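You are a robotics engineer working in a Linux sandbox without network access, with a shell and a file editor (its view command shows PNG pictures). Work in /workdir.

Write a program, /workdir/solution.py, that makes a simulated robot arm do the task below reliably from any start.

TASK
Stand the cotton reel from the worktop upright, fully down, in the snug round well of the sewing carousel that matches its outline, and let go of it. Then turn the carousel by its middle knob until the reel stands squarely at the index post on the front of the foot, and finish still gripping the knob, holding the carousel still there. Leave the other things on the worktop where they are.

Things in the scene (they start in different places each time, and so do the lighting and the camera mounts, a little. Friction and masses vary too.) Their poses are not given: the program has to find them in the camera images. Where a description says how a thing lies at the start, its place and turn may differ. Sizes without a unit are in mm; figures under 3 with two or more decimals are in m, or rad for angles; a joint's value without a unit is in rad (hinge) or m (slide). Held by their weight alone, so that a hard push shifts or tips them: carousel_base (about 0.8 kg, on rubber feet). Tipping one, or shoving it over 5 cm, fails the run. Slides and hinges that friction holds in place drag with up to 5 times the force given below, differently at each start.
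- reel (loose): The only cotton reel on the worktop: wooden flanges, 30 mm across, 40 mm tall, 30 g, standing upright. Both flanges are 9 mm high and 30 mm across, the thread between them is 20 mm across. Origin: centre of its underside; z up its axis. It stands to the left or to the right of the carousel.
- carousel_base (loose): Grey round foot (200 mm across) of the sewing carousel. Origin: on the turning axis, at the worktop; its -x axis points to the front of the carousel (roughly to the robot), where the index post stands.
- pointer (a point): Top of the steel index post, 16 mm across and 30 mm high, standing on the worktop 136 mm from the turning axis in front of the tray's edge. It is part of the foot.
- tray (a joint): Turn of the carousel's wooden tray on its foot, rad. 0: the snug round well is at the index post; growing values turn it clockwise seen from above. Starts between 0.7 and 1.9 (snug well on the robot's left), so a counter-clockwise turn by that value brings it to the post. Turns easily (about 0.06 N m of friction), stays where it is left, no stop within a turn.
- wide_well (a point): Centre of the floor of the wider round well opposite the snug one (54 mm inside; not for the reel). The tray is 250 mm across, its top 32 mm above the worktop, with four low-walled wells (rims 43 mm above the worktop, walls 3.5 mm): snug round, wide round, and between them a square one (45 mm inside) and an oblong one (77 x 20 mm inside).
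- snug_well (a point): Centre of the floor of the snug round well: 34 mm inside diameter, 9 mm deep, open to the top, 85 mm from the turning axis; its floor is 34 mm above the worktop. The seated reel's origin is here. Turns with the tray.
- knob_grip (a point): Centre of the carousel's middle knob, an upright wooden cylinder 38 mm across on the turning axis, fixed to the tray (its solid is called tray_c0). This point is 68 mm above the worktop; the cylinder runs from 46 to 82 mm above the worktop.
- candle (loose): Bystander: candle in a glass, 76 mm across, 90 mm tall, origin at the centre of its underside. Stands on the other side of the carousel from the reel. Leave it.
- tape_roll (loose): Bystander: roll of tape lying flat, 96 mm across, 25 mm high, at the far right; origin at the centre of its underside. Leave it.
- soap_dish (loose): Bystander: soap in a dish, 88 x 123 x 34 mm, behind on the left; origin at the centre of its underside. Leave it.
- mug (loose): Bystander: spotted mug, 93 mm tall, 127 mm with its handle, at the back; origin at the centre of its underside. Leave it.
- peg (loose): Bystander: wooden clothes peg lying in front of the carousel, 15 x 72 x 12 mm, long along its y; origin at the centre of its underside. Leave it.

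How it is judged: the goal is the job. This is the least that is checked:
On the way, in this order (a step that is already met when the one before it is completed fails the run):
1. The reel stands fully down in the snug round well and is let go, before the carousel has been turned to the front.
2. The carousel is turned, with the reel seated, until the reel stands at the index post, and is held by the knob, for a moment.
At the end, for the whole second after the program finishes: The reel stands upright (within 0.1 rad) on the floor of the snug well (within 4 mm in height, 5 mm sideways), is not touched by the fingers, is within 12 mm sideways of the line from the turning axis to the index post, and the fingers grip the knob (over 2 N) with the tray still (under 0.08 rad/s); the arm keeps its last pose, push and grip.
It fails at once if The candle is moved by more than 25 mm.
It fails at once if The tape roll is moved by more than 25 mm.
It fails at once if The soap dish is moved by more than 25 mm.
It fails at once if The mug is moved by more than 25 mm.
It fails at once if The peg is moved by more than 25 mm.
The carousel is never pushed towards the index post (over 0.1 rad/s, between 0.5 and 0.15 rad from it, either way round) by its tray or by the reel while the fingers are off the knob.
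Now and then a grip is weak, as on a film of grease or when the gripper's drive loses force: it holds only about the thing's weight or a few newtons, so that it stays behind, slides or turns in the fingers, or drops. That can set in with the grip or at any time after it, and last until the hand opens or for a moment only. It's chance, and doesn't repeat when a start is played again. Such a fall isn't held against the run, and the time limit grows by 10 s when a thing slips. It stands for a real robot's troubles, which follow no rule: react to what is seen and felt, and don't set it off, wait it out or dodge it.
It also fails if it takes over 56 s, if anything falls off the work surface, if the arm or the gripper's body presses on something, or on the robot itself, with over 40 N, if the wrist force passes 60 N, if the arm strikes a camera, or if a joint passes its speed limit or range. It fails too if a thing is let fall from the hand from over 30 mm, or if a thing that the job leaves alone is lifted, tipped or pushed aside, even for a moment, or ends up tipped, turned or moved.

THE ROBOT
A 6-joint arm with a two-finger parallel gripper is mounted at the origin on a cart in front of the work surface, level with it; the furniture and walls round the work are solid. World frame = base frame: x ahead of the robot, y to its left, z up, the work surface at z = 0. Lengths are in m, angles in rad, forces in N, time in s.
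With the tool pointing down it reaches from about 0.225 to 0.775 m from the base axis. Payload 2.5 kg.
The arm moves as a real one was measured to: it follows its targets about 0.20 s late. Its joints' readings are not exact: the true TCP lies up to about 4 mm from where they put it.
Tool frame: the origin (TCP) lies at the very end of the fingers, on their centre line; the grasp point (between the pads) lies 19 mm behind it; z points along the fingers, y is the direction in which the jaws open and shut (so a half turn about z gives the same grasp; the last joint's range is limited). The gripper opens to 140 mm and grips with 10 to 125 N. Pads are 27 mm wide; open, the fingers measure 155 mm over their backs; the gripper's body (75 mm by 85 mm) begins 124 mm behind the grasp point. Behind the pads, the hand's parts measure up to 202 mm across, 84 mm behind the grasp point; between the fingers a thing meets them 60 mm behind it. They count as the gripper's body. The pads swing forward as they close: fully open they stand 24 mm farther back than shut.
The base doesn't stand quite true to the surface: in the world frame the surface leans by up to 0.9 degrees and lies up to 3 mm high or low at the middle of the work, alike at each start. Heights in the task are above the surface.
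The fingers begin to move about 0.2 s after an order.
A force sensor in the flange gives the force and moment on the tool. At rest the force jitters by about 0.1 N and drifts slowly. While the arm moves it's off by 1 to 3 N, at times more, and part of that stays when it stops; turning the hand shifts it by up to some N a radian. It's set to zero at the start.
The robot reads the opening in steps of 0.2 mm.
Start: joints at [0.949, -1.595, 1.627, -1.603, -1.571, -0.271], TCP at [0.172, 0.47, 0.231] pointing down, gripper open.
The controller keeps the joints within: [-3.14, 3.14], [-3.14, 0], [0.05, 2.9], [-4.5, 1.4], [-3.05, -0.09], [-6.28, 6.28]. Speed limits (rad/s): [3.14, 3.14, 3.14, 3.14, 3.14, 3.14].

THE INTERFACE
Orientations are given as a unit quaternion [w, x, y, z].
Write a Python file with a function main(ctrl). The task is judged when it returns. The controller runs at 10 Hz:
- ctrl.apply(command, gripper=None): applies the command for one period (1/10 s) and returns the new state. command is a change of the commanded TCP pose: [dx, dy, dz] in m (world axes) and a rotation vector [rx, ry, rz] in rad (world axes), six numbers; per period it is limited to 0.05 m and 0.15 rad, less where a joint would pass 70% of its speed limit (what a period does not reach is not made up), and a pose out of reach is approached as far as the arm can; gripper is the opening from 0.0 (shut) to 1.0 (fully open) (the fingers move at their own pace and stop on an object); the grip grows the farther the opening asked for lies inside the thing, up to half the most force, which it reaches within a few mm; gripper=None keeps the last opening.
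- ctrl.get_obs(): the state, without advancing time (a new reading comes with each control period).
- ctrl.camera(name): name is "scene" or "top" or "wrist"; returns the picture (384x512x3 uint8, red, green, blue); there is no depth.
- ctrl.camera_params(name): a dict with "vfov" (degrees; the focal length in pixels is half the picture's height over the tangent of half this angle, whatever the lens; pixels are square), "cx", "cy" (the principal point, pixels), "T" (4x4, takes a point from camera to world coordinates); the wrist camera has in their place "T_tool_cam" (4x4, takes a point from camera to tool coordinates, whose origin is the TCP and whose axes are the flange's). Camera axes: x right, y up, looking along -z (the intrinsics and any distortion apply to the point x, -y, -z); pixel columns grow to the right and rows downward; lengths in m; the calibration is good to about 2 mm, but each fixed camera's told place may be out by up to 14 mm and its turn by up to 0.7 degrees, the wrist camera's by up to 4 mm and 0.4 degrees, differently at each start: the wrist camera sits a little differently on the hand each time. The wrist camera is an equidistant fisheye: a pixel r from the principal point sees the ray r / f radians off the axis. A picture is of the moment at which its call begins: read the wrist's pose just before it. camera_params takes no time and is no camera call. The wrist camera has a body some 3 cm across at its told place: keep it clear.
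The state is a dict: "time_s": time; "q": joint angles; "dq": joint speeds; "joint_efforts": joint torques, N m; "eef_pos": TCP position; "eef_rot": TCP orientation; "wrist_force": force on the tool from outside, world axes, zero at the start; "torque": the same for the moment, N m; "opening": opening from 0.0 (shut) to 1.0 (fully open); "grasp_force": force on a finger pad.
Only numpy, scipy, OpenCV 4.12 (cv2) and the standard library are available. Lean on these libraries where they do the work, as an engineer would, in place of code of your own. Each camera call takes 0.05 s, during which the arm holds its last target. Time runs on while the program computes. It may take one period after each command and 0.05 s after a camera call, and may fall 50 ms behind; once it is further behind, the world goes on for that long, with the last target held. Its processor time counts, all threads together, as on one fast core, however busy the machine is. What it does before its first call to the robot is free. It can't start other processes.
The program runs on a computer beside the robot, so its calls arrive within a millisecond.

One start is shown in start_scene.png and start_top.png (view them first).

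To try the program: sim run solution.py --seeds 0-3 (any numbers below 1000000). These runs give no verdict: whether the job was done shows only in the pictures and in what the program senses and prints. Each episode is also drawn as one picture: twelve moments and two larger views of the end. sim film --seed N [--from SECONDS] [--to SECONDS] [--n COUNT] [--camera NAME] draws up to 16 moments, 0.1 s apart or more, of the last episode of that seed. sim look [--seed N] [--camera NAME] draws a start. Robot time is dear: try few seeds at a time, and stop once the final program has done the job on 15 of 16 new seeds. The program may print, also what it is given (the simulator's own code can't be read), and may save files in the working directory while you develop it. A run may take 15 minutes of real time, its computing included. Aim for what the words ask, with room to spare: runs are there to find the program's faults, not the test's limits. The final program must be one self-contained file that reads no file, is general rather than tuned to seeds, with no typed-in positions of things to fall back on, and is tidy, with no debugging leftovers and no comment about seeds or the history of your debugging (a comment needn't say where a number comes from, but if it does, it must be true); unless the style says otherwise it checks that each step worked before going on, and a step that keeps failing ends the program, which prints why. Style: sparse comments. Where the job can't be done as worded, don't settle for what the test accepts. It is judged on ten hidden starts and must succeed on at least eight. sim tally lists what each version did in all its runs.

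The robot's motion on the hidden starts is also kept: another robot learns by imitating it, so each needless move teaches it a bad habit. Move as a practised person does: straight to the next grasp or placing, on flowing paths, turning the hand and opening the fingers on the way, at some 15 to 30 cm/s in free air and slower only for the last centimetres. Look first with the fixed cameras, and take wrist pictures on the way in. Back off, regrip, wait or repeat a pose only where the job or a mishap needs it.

View /workdir/start_scene.png

View /workdir/start_top.png

```bash
cd /workdir; ls -la; sim --help; sim run --help; sim look --help; sim film --help; nproc; python3 -c "import cv2,scipy;print(cv2.__version__,scipy.__version__)"
```

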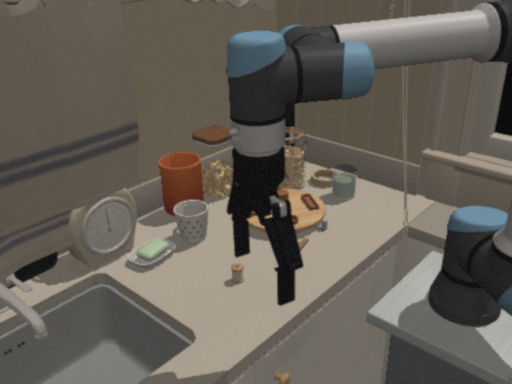

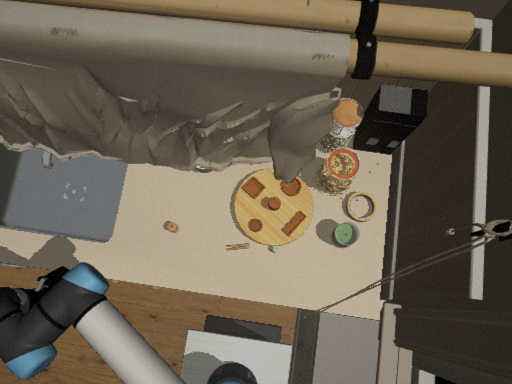

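```text
total 620
drwxr-xr-x  3 agent agent   4096 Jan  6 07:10 .
drwxr-xr-x 23 root  root    4096 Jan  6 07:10 ..
drwxr-xr-x  2 agent agent   4096 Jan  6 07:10 pics
-rw-r--r--  1 agent agent 284251 Jan  1  1970 start_scene.png
-rw-r--r--  1 agent agent 331777 Jan  1  1970 start_top.png
usage: sim [-h] {run,look,film,tally} ...

positional arguments:
  {run,look,film,tally}

options:
  -h, --help            show this help message and exit
usage: sim run [-h] [--seeds SEEDS] [--film] program

positional arguments:
  program

options:
  -h, --help     show this help message and exit
  --seeds SEEDS
  --film
usage: sim look [-h] [--seed SEED] [--camera CAMERA]

options:
  -h, --help       show this help message and exit
  --seed SEED
  --camera CAMERA
usage: sim film [-h] [--seed SEED] [--from START] [--to STOP] [--n N]
                [--camera CAMERA]

options:
  -h, --help       show this help message and exit
  --seed SEED
  --from START
  --to STOP
  --n N
  --camera CAMERA
4
4.12.0 1.16.1
```

```bash
cd /workdir; mkdir -p d; cat > grab.py <<'E'
import numpy as np, cv2, pickle, os, time
def main(ctrl):
    o=ctrl.get_obs()
    d={'obs':o}
    for n in ('top','scene','wrist'):
        d[n]=(ctrl.camera(n),ctrl.camera_params(n))
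    i=len([f for f in os.listdir('d') if f.startswith('s')])
    pickle.dump(d,open('d/s%d_%d.pkl'%(time.time()*1000%1e9,os.getpid()),'wb'))
    np.set_printoptions(precision=4,suppress=True)
    print(o); 
    for n in ('top','scene','wrist'): print(n,d[n][1])
E
sim run grab.py --seeds 0-7 | head -120; ls d pics
```

```text
seed 0: ran (1.45 s)
  peaks (forces smoothed over 0.04 s; joint_speed as a share of its limit): {'wrist_N': 0.02, 'joint_speed': 0.0}
  printed:
    {'time_s': 0.0, 'q': array([ 0.9487, -1.5945,  1.6272, -1.6035, -1.5708, -0.2714]), 'dq': array([ 0.0003, -0.0003, -0.0006, -0.0002, -0.0005,  0.0003]), 'joint_efforts': array([  0.1312, -22.7876, -23.6944,  -2.6296,   0.0023,   0.0017]), 'eef_pos': array([0.1718, 0.4695, 0.2312]), 'eef_rot': array([ 0.    ,  0.8196,  0.5729, -0.    ]), 'wrist_force': array([0., 0., 0.]), 'torque': array([-0.    , -0.0007,  0.0004]), 'grasp_force': 0.0, 'opening': 1.0006857142857142}
    top {'vfov': 44.54799156735991, 'cx': 251.34908347394065, 'cy': 192.46261904456875, 'T': array([[ 0.0674,  0.9754, -0.2099,  0.2786],
           [-0.9977,  0.0666, -0.011 ,  0.0283],
           [ 0.0032,  0.2101,  0.9777,  1.4756],
           [ 0.    ,  0.    ,  0.    ,  1.    ]])}
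    scene {'vfov': 40.27244014848814, 'cx': 259.44771032984954, 'cy': 196.49033661139487, 'T': array([[-0.7549,  0.297 , -0.5847, -0.3056],
           [-0.6553, -0.377 ,  0.6546,  0.9514],
           [-0.026 ,  0.8773,  0.4792,  0.7524],
           [ 0.    ,  0.    ,  0.    ,  1.    ]])}
    wrist {'vfov': 65.70646984690485, 'cx': 259.42191218340423, 'cy': 188.91351541375715, 'T_tool_cam': array([[-0.0004,  0.9677,  0.252 ,  0.0839],
           [ 1.    ,  0.0005, -0.0002, -0.0125],
           [-0.0003,  0.252 , -0.9677, -0.2246],
           [ 0.    ,  0.    ,  0.    ,  1.    ]])}
seed 1: ran (1.45 s)
  peaks (forces smoothed over 0.04 s; joint_speed as a share of its limit): {'wrist_N': 0.02, 'joint_speed': 0.0}
  printed:
    {'time_s': 0.0, 'q': array([ 0.9487, -1.5945,  1.6272, -1.6035, -1.5708, -0.2713]), 'dq': array([-0.0002,  0.0001, -0.0005,  0.0001,  0.0008,  0.0009]), 'joint_efforts': array([  0.1321, -22.793 , -23.6924,  -2.629 ,   0.0068,   0.0038]), 'eef_pos': array([0.1718, 0.4696, 0.2312]), 'eef_rot': array([-0.    ,  0.8197,  0.5729,  0.    ]), 'wrist_force': array([0., 0., 0.]), 'torque': array([0.008 , 0.0053, 0.003 ]), 'grasp_force': 0.0, 'opening': 1.0006857142857142}
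    top {'vfov': 44.54799156735991, 'cx': 251.34908347394065, 'cy': 192.46261904456875, 'T': array([[-0.0187,  0.9819, -0.1884,  0.2686],
           [-0.9997, -0.0215, -0.0128,  0.0206],
           [-0.0166,  0.1881,  0.982 ,  1.4648],
           [ 0.    ,  0.    ,  0.    ,  1.    ]])}
    scene {'vfov': 40.27244014848814, 'cx': 259.44771032984954, 'cy': 196.49033661139487, 'T': array([[-0.7288,  0.3199, -0.6054, -0.2859],
           [-0.6846, -0.3526,  0.6379,  0.9721],
           [-0.0094,  0.8794,  0.476 ,  0.7475],
           [ 0.    ,  0.    ,  0.    ,  1.    ]])}
    wrist {'vfov': 65.70646984690485, 'cx': 259.42191218340423, 'cy': 188.91351541375715, 'T_tool_cam': array([[-0.0004,  0.9677,  0.252 ,  0.0839],
           [ 1.    ,  0.0005, -0.0002, -0.0125],
           [-0.0003,  0.252 , -0.9677, -0.2246],
           [ 0.    ,  0.    ,  0.    ,  1.    ]])}
seed 2: ran (1.45 s)
  peaks (forces smoothed over 0.04 s; joint_speed as a share of its limit): {'wrist_N': 0.02, 'joint_speed': 0.0}
  printed:
    {'time_s': 0.0, 'q': array([ 0.9487, -1.5945,  1.6272, -1.6035, -1.5708, -0.2713]), 'dq': array([-0.0003, -0.0003,  0.0005,  0.0003,  0.0005, -0.0002]), 'joint_efforts': array([  0.1312, -22.7966, -23.6946,  -2.6296,   0.0027,  -0.0029]), 'eef_pos': array([0.1718, 0.4696, 0.2312]), 'eef_rot': array([ 0.    ,  0.8196,  0.5729, -0.    ]), 'wrist_force': array([0., 0., 0.]), 'torque': array([-0.0001,  0.0012,  0.0009]), 'grasp_force': 0.0, 'opening': 1.0006857142857142}
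    top {'vfov': 44.54799156735991, 'cx': 251.34908347394065, 'cy': 192.46261904456875, 'T': array([[ 0.0522,  0.9765, -0.2093,  0.2617],
           [-0.9986,  0.0496, -0.0175,  0.0093],
           [-0.0067,  0.2099,  0.9777,  1.5026],
           [ 0.    ,  0.    ,  0.    ,  1.    ]])}
    scene {'vfov': 40.27244014848814, 'cx': 259.44771032984954, 'cy': 196.49033661139487, 'T': array([[-0.7347,  0.3243, -0.5959, -0.3128],
           [-0.6784, -0.3564,  0.6424,  0.9575],
           [-0.004 ,  0.8762,  0.4819,  0.753 ],
           [ 0.    ,  0.    ,  0.    ,  1.    ]])}
    wrist {'vfov': 65.70646984690485, 'cx': 259.42191218340423, 'cy': 188.91351541375715, 'T_tool_cam': array([[-0.0004,  0.9677,  0.252 ,  0.0839],
           [ 1.    ,  0.0005, -0.0002, -0.0125],
           [-0.0003,  0.252 , -0.9677, -0.2246],
           [ 0.    ,  0.    ,  0.    ,  1.    ]])}
seed 3: ran (1.45 s)
  peaks (forces smoothed over 0.04 s; joint_speed as a share of its limit): {'wrist_N': 0.02, 'joint_speed': 0.0}
  printed:
    {'time_s': 0.0, 'q': array([ 0.9487, -1.5945,  1.6272, -1.6035, -1.5708, -0.2713]), 'dq': array([-0.0004,  0.0003,  0.0001,  0.0005, -0.0001, -0.    ]), 'joint_efforts': array([  0.1278, -22.8026, -23.6955,  -2.625 ,   0.0046,  -0.0006]), 'eef_pos': array([0.1718, 0.4696, 0.2312]), 'eef_rot': array([-0.    ,  0.8196,  0.5729, -0.    ]), 'wrist_force': array([0., 0., 0.]), 'torque': array([-0.0063,  0.001 ,  0.0048]), 'grasp_force': 0.0, 'opening': 1.0006857142857142}
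    top {'vfov': 44.54799156735991, 'cx': 251.34908347394065, 'cy': 192.46261904456875, 'T': array([[-0.012 ,  0.9809, -0.1944,  0.276 ],
           [-0.9998, -0.0144, -0.0112,  0.0094],
           [-0.0138,  0.1942,  0.9809,  1.4959],
           [ 0.    ,  0.    ,  0.    ,  1.    ]])}
    scene {'vfov': 40.27244014848814, 'cx': 259.44771032984954, 'cy': 196.49033661139487, 'T': array([[-0.7227,  0.3373, -0.6032, -0.3006],
           [-0.6908, -0.3277,  0.6445,  0.971 ],
           [ 0.0198,  0.8825,  0.4699,  0.7579],
           [ 0.    ,  0.    ,  0.    ,  1.    ]])}
    wrist {'vfov': 65.70646984690485, 'cx': 259.42191218340423, 'cy': 188.91351541375715, 'T_tool_cam': array([[-0.0004,  0.9677,  0.252 ,  0.0839],
           [ 1.    ,  0.0005, -0.0002, -0.0125],
           [-0.0003,  0.252 , -0.9677, -0.2246],
           [ 0.    ,  0.    ,  0.    ,  1.    ]])}
seed 4: ran (1.45 s)
  peaks (forces smoothed over 0.04 s; joint_speed as a share of its limit): {'wrist_N': 0.02, 'joint_speed': 0.0}
  printed:
    {'time_s': 0.0, 'q': array([ 0.9487, -1.5945,  1.6272, -1.6035, -1.5708, -0.2713]), 'dq': array([-0.0001,  0.0001, -0.0001, -0.0002, -0.0002,  0.0005]), 'joint_efforts': array([  0.1305, -22.7997, -23.6955,  -2.628 ,  -0.001 ,  -0.0022]), 'eef_pos': array([0.1718, 0.4696, 0.2312]), 'eef_rot': array([ 0.    ,  0.8196,  0.5729, -0.    ]), 'wrist_force': array([0., 0., 0.]), 'torque': array([ 0.0011, -0.0021,  0.0098]), 'grasp_force': 0.0, 'opening': 1.0006857142857142}
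    top {'vfov': 44.54799156735991, 'cx': 251.34908347394065, 'cy': 192.46261904456875, 'T': array([[ 0.0011,  0.9774, -0.2114,  0.2724],
           [-1.    ,  0.0001, -0.0049,  0.0176],
           [-0.0048,  0.2114,  0.9774,  1.4579],
           [ 0.    ,  0.    ,  0.    ,  1.    ]])}
    scene {'vfov': 40.27244014848814, 'cx': 259.44771032984954, 'cy': 196.49033661139487, 'T': array([[-0.7345,  0.3344, -0.5905, -0.2951],
           [-0.6785, -0.351 ,  0.6453,  0.9794],
           [ 0.0085,  0.8746,  0.4847,  0.7762],
           [ 0.    ,  0.    ,  0.    ,  1.    ]])}
    wrist {'vfov': 65.70646984690485, 'cx': 259.42191218340423, 'cy': 188.91351541375715, 'T_tool_cam': array([[-0.0004,  0.9677,  0.252 ,  0.0839],
           [ 1.    ,  0.0005, -0.0002, -0.0125],
           [-0.0003,  0.252 , -0.9677, -0.2246],
           [ 0.    ,  0.    ,  0.    ,  1.    ]])}
seed 5: ran (1.45 s)
  peaks (forces smoothed over 0.04 s; joint_speed as a share of its limit): {'wrist_N': 0.02, 'joint_speed': 0.0}
  printed:
    {'time_s': 0.0, 'q': array([ 0.9487, -1.5945,  1.6272, -1.6035, -1.5708, -0.2713]), 'dq': array([ 0.0001,  0.0006, -0.0003, -0.0005,  0.0003,  0.0003]), 'joint_efforts': array([  0.1309, -22.8072, -23.6996,  -2.6261,  -0.0021,   0.0019]), 'eef_pos': array([0.1718, 0.4696, 0.2312]), 'eef_rot': array([-0.    ,  0.8196,  0.5729,  0.    ]), 'wrist_force': array([0., 0., 0.]), 'torque': array([-0.0094, -0.0033, -0.0008]), 'grasp_force': 0.0, 'opening': 1.0006857142857142}
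    top {'vfov': 44.54799156735991, 'cx': 251.34908347394065, 'cy': 192.46261904456875, 'T': array([[ 0.0334,  0.9754, -0.2179,  0.2492],
           [-0.9994,  0.0324, -0.008 ,  0.0164],
           [-0.0008,  0.2181,  0.9759,  1.4901],
           [ 0.    ,  0.    ,  0.    ,  1.    ]])}
    scene {'vfov': 40.27244014848814, 'cx': 259.44771032984954, 'cy': 196.49033661139487, 'T': array([[-0.7289,  0.3045, -0.6132, -0.2948],
           [-0.6846, -0.335 ,  0.6474,  0.9841],
           [-0.0083,  0.8917,  0.4526,  0.7503],
           [ 0.    ,  0.    ,  0.    ,  1.    ]])}
    wrist {'vfov': 65.70646984690485, 'cx': 259.42191218340423, 'cy': 188.91351541375715, 'T_tool_cam': array([[-0.0004,  0.9677,  0.252 ,  0.0839],
           [ 1.    ,  0.0005, -0.0002, -0.0125],
           [-0.0003,  0.252 , -0.9677, -0.2246],
           [ 0.    ,  0.    ,  0.    ,  1.    ]])}
seed 6: ran (1.45 s)
  peaks (forces smoothed over 0.04 s; joint_speed as a share of its limit): {'wrist_N': 0.02, 'joint_speed': 0.0}
  printed:
    {'time_s': 0.0, 'q': array([ 0.9487, -1.5945,  1.6272, -1.6035, -1.5708, -0.2713]), 'dq': array([-0.0004,  0.0005,  0.0001, -0.0002, -0.0001,  0.0005]), 'joint_efforts': array([  0.1292, -22.8002, -23.6948,  -2.6242,   0.0066,   0.0018]), 'eef_pos': array([0.1718, 0.4695, 0.2312]), 'eef_rot': array([0.    , 0.8197, 0.5728, 0.    ]), 'wrist_force': array([0., 0., 0.]), 'torque': array([ 0.0012, -0.0063,  0.0044]), 'grasp_force': 0.0, 'opening': 1.0006857142857142}
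    top {'vfov': 44.54799156735991, 'cx': 251.34908347394065, 'cy': 192.46261904456875, 'T': array([[ 0.137 ,  0.9692, -0.2049,  0.2534],
           [-0.9905,  0.137 , -0.014 , -0.0003],
           [ 0.0145,  0.2048,  0.9787,  1.4968],
           [ 0.    ,  0.    ,  0.    ,  1.    ]])}
    scene {'vfov': 40.27244014848814, 'cx': 259.44771032984954, 'cy': 196.49033661139487, 'T': array([[-0.7416,  0.2992, -0.6004, -0.2861],
           [-0.6704, -0.3638,  0.6467,  0.986 ],
           [-0.025 ,  0.8821,  0.4704,  0.7766],
           [ 0.    ,  0.    ,  0.    ,  1.    ]])}
    wrist {'vfov': 65.70646984690485, 'cx': 259.42191218340423, 'cy': 188.91351541375715, 'T_tool_cam': array([[-0.0004,  0.9677,  0.252 ,  0.0839],
           [ 1.    ,  0.0005, -0.0002, -0.0125],
           [-0.0003,  0.252 , -0.9677, -0.2246],
           [ 0.    ,  0.    ,  0.    ,  1.    ]])}
seed 7: ran (1.45 s)
  peaks (forces smoothed over 0.04 s; joint_speed as a share of its limit): {'wrist_N': 0.02, 'joint_speed': 0.0}
  printed:
    {'time_s': 0.0, 'q': array([ 0.9487, -1.5945,  1.6272, -1.6036, -1.5708, -0.2713]), 'dq': array([-0.0003, -0.    ,  0.0001,  0.0002,  0.0006, -0.0001]), 'joint_efforts': array([  0.1304, -22.7956, -23.6982,  -2.6203,  -0.0005,  -0.0057]), 'eef_pos': array([0.1718, 0.4696, 0.2312]), 'eef_rot': array([-0.    ,  0.8196,  0.5729,  0.    ]), 'wrist_force': array([0., 0., 0.]), 'torque': array([ 0.0074, -0.0026, -0.0069]), 'grasp_force': 0.0, 'opening': 1.0006857142857142}
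    top {'vfov': 44.54799156735991, 'cx': 251.34908347394065, 'cy': 192.46261904456875, 'T': array([[-0.0118,  0.9791, -0.203 ,  0.2679],
           [-0.9999, -0.0099,  0.0104,  0.0253],
           [ 0.0082,  0.2031,  0.9791,  1.4635],
           [ 0.    ,  0.    ,  0.    ,  1.    ]])}
d:
s219492873_874.pkl
s219493036_873.pkl
s219493064_875.pkl
s219493066_877.pkl
s219498404_909.pkl
s219498452_912.pkl
s219498460_915.pkl
s219498786_918.pkl

pics:
```

```bash
cd /workdir; cat > v.py <<'E'
import pickle,glob,cv2,numpy as np
D=[pickle.load(open(f,'rb')) for f in sorted(glob.glob('d/s*.pkl'))]
def mont(ims,c):
    while len(ims)%c: ims.append(ims[0]*0)
    return np.vstack([np.hstack(ims[i:i+c]) for i in range(0,len(ims),c)])
cv2.imwrite('top.png',mont([cv2.resize(d['top'][0][120:300,120:420,::-1],None,fx=2.2,fy=2.2,interpolation=cv2.INTER_CUBIC) for d in D],3))
cv2.imwrite('scene.png',mont([d['scene'][0][...,::-1] for d in D],3))
cv2.imwrite('wrist.png',mont([d['wrist'][0][...,::-1] for d in D],3))
E
python3 v.py
```

View /workdir/top.png

View /workdir/scene.png

View /workdir/wrist.png

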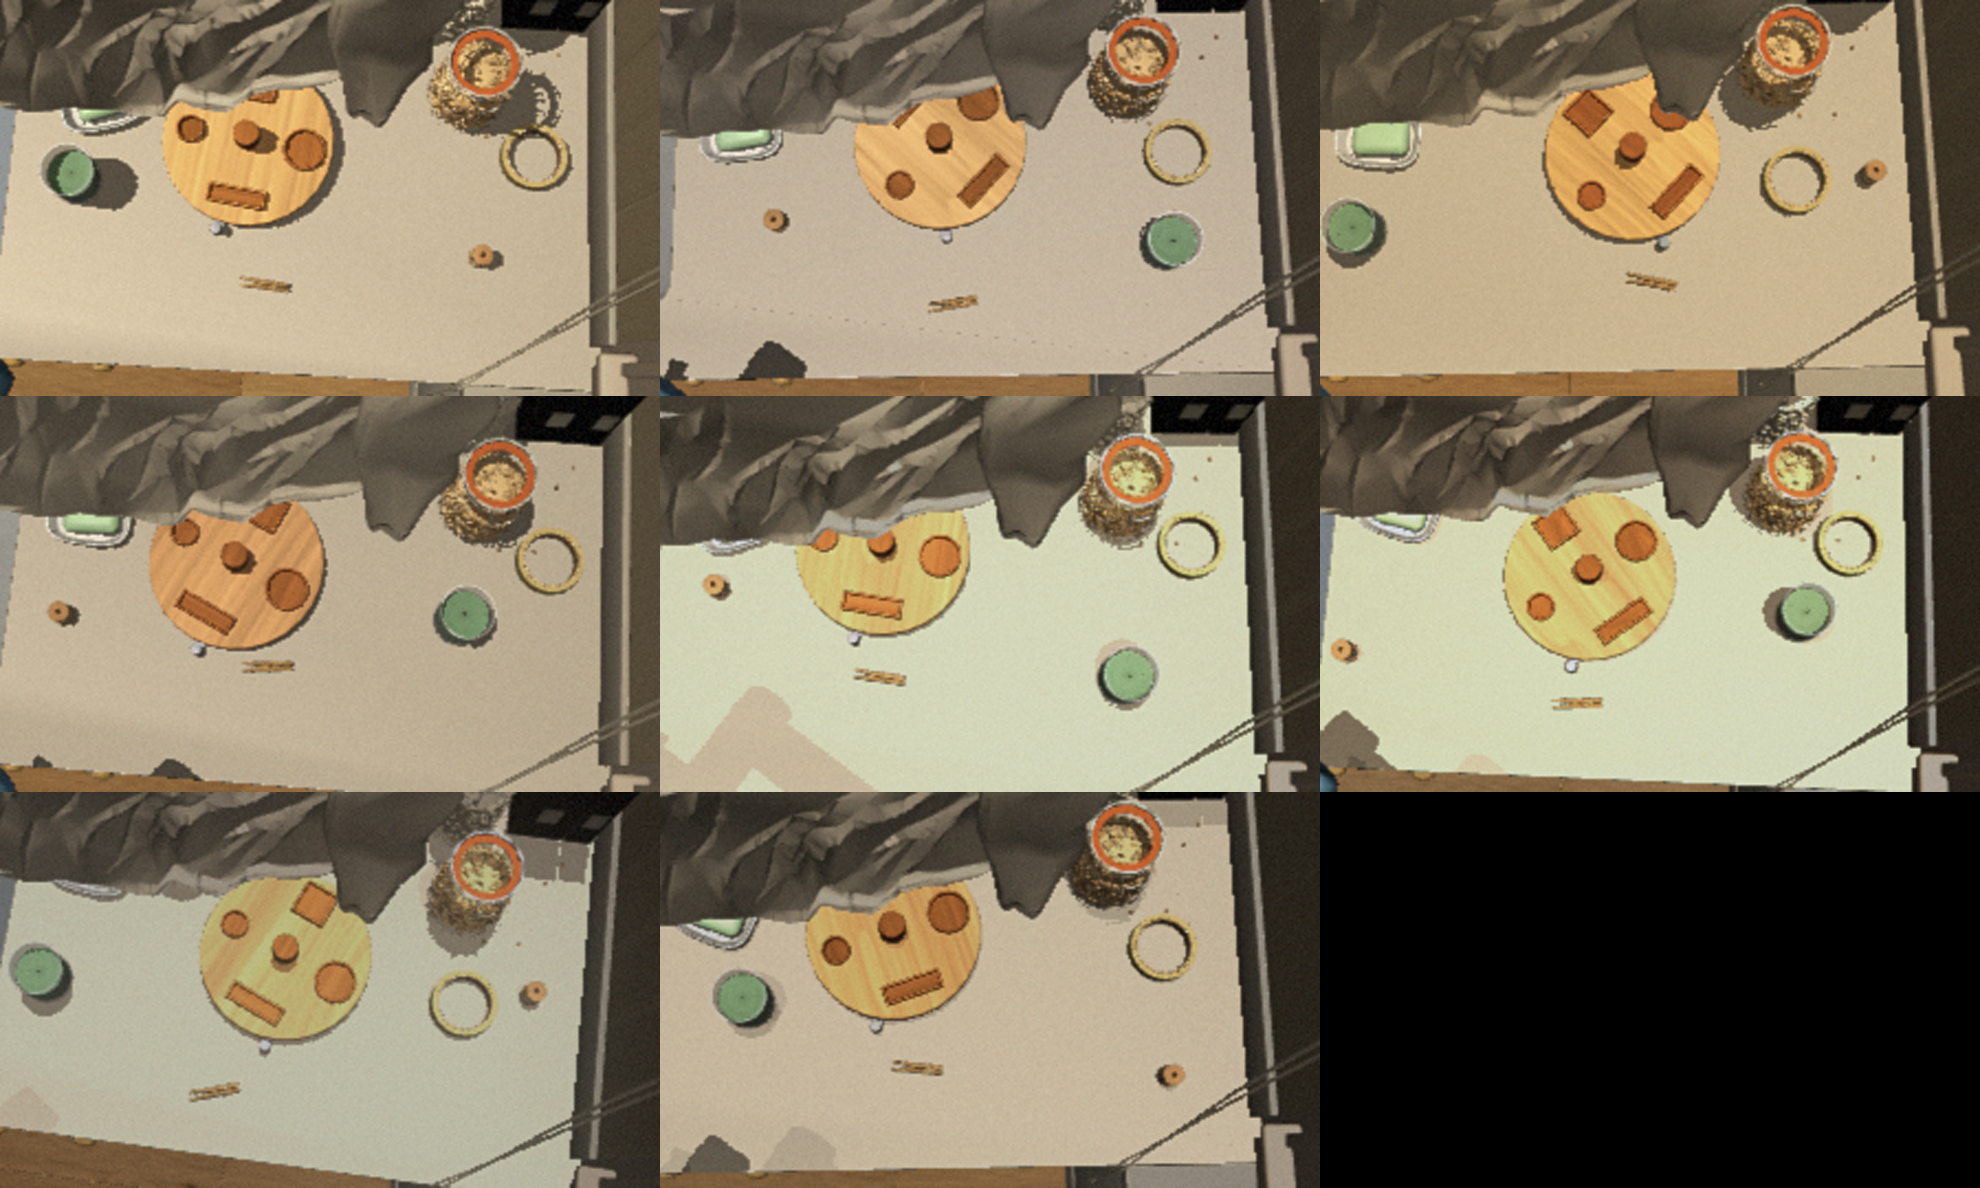

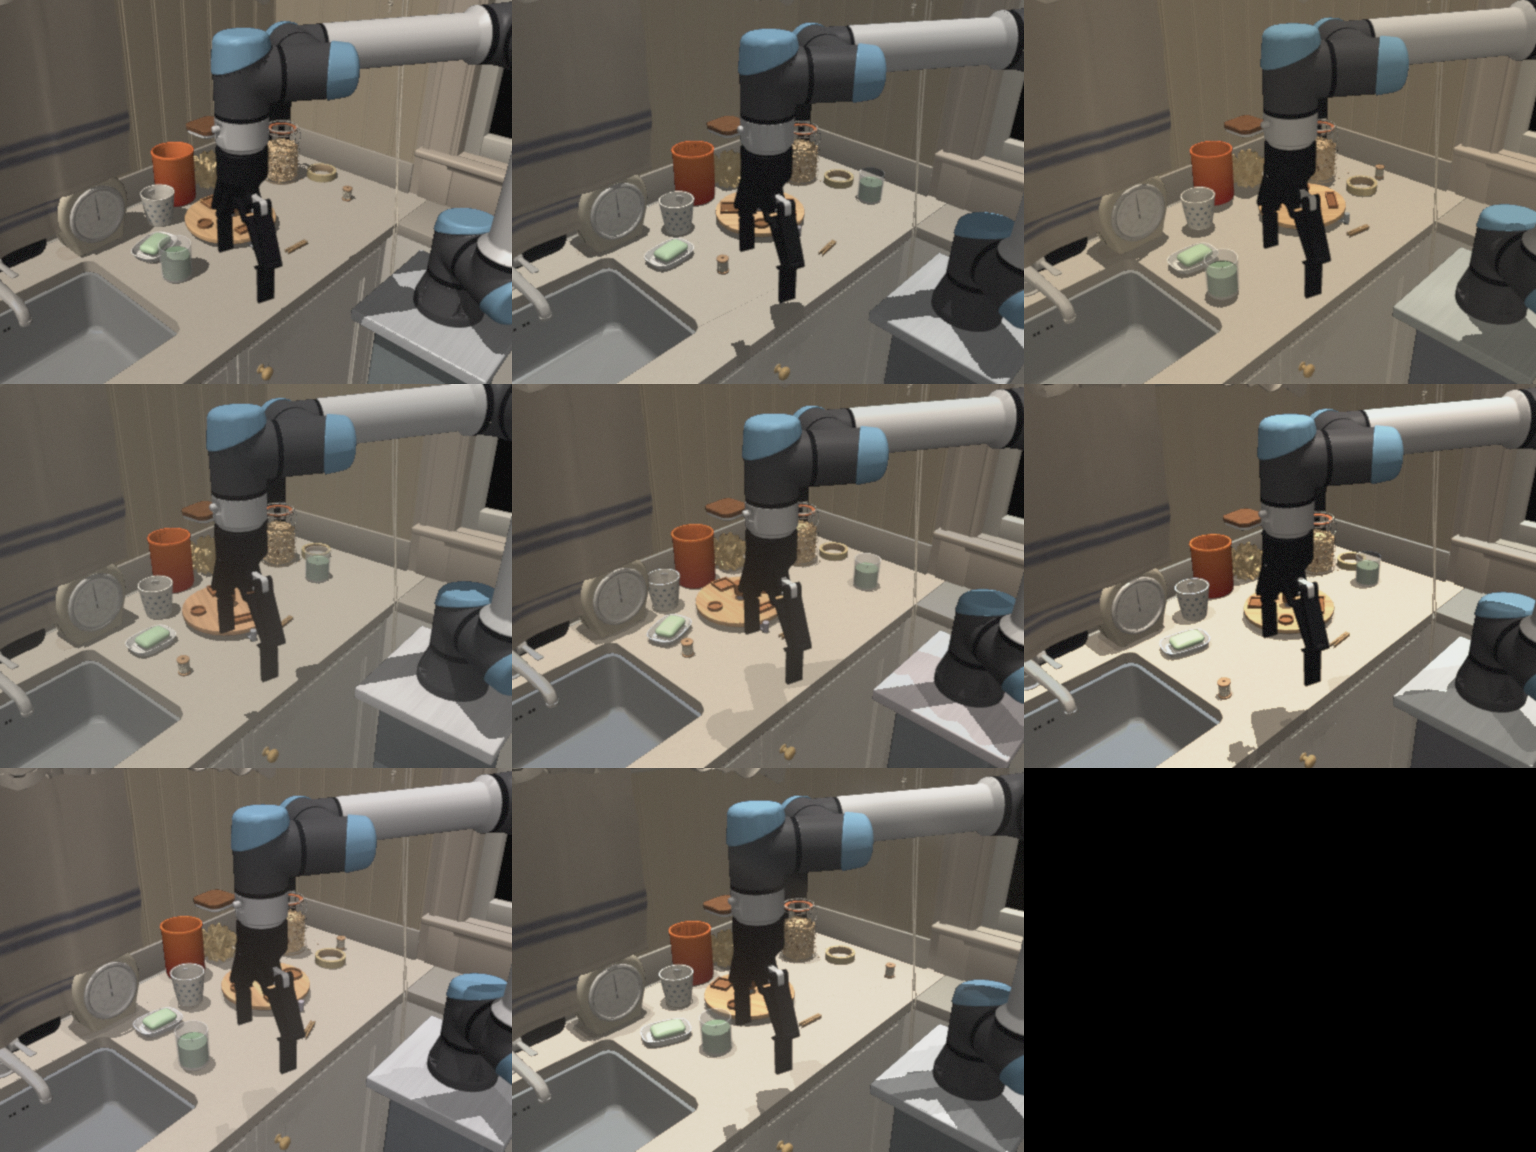

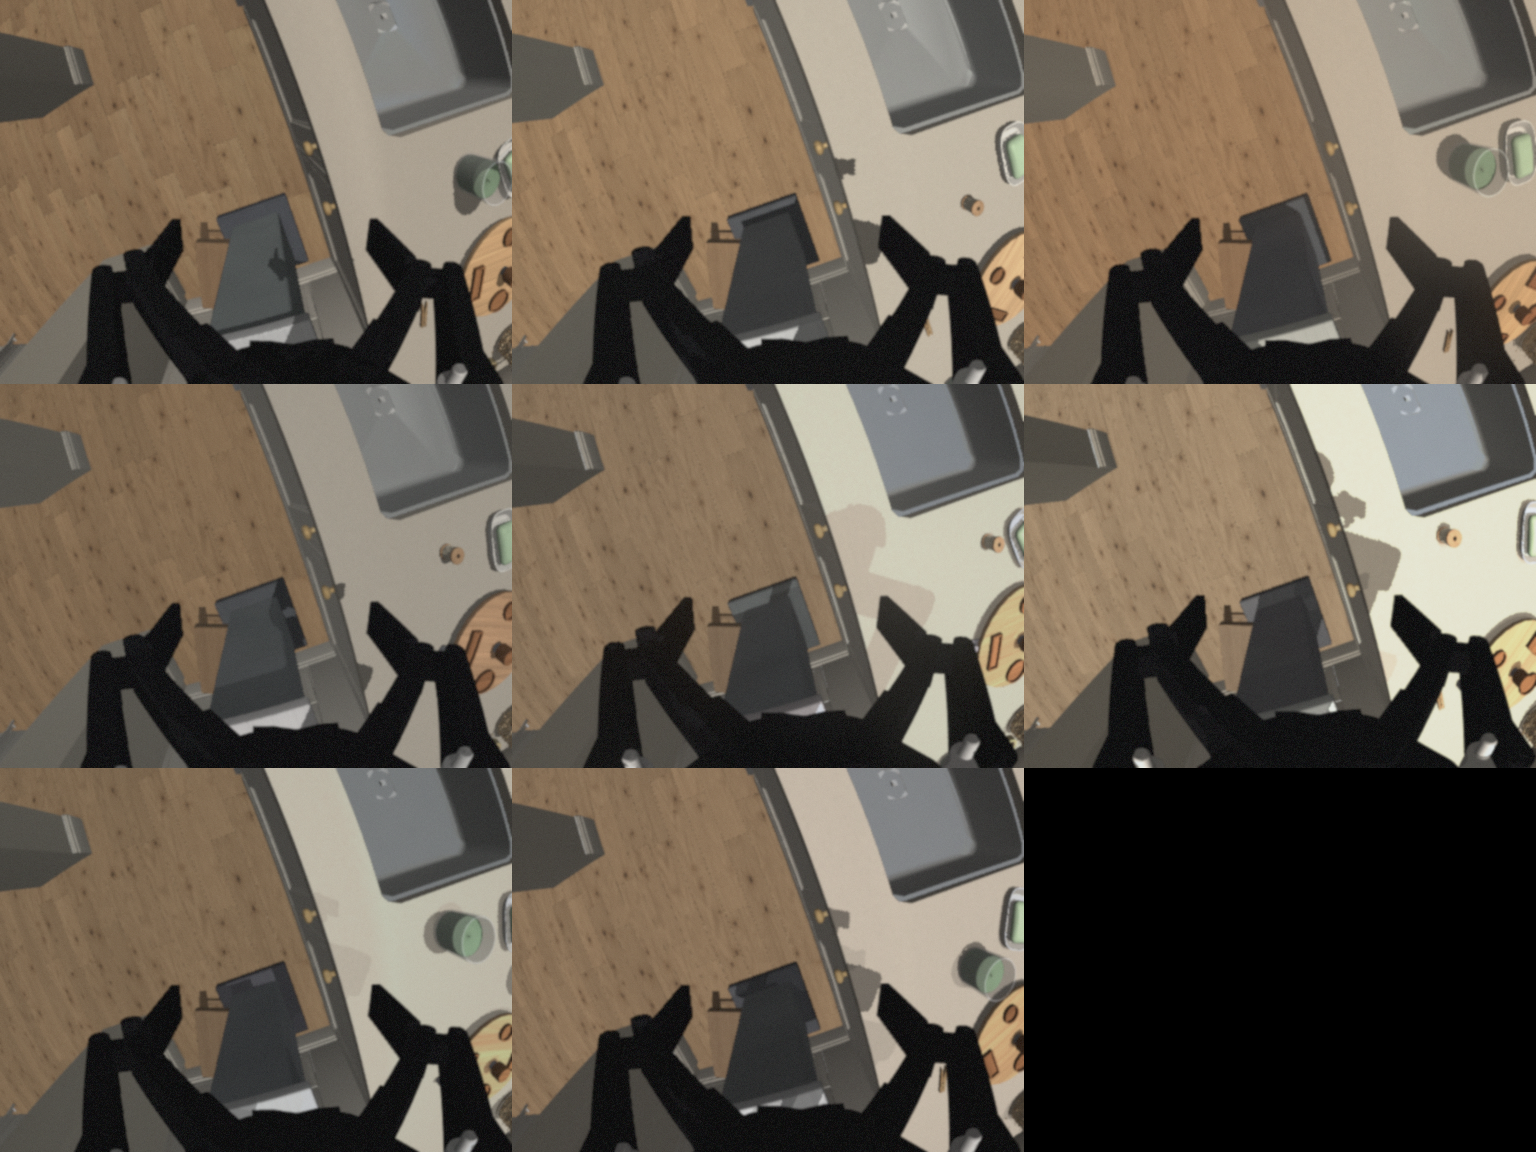

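```bash
cd /workdir; cat > v2.py <<'E'
import pickle,glob,cv2,numpy as np
from v import D,mont
def rect(img,p,z,x0=.2,x1=.75,y0=-.55,y1=.5,r=.002):
    X,Y=np.meshgrid(np.arange(x1,x0,-r),np.arange(y1,y0,-r),indexing='ij')
    P=np.stack([X,Y,X*0+z],-1); T=p['T']; c=(P-T[:3,3])@T[:3,:3]; f=192/np.tan(np.radians(p['vfov']/2))
    return cv2.remap(img,(p['cx']+f*c[...,0]/-c[...,2]).astype('f4'),(p['cy']-f*c[...,1]/-c[...,2]).astype('f4'),cv2.INTER_CUBIC)
ims=[];ch=[]
for d in D:
    im=rect(*d['top'],.035); f=np.log(im.astype('f4')+8)
    ch.append(np.clip(np.stack([(f[...,0]-f[...,2])*200]*3,-1),0,255).astype('u1'))
    im=im[...,::-1].copy()
    for x in np.arange(.3,.75,.1): cv2.line(im,(0,int((.75-x)/.002)),(12,int((.75-x)/.002)),(0,0,255))
    for y in np.arange(-.5,.5,.1): cv2.line(im,(int((.5-y)/.002),260),(int((.5-y)/.002),275),(0,0,255),2 if abs(y)<.01 else 1)
    ims.append(im)
cv2.imwrite('top.png',np.vstack([mont(ims,4),mont(ch,4)]))
E
python3 v2.py
```

View /workdir/top.png

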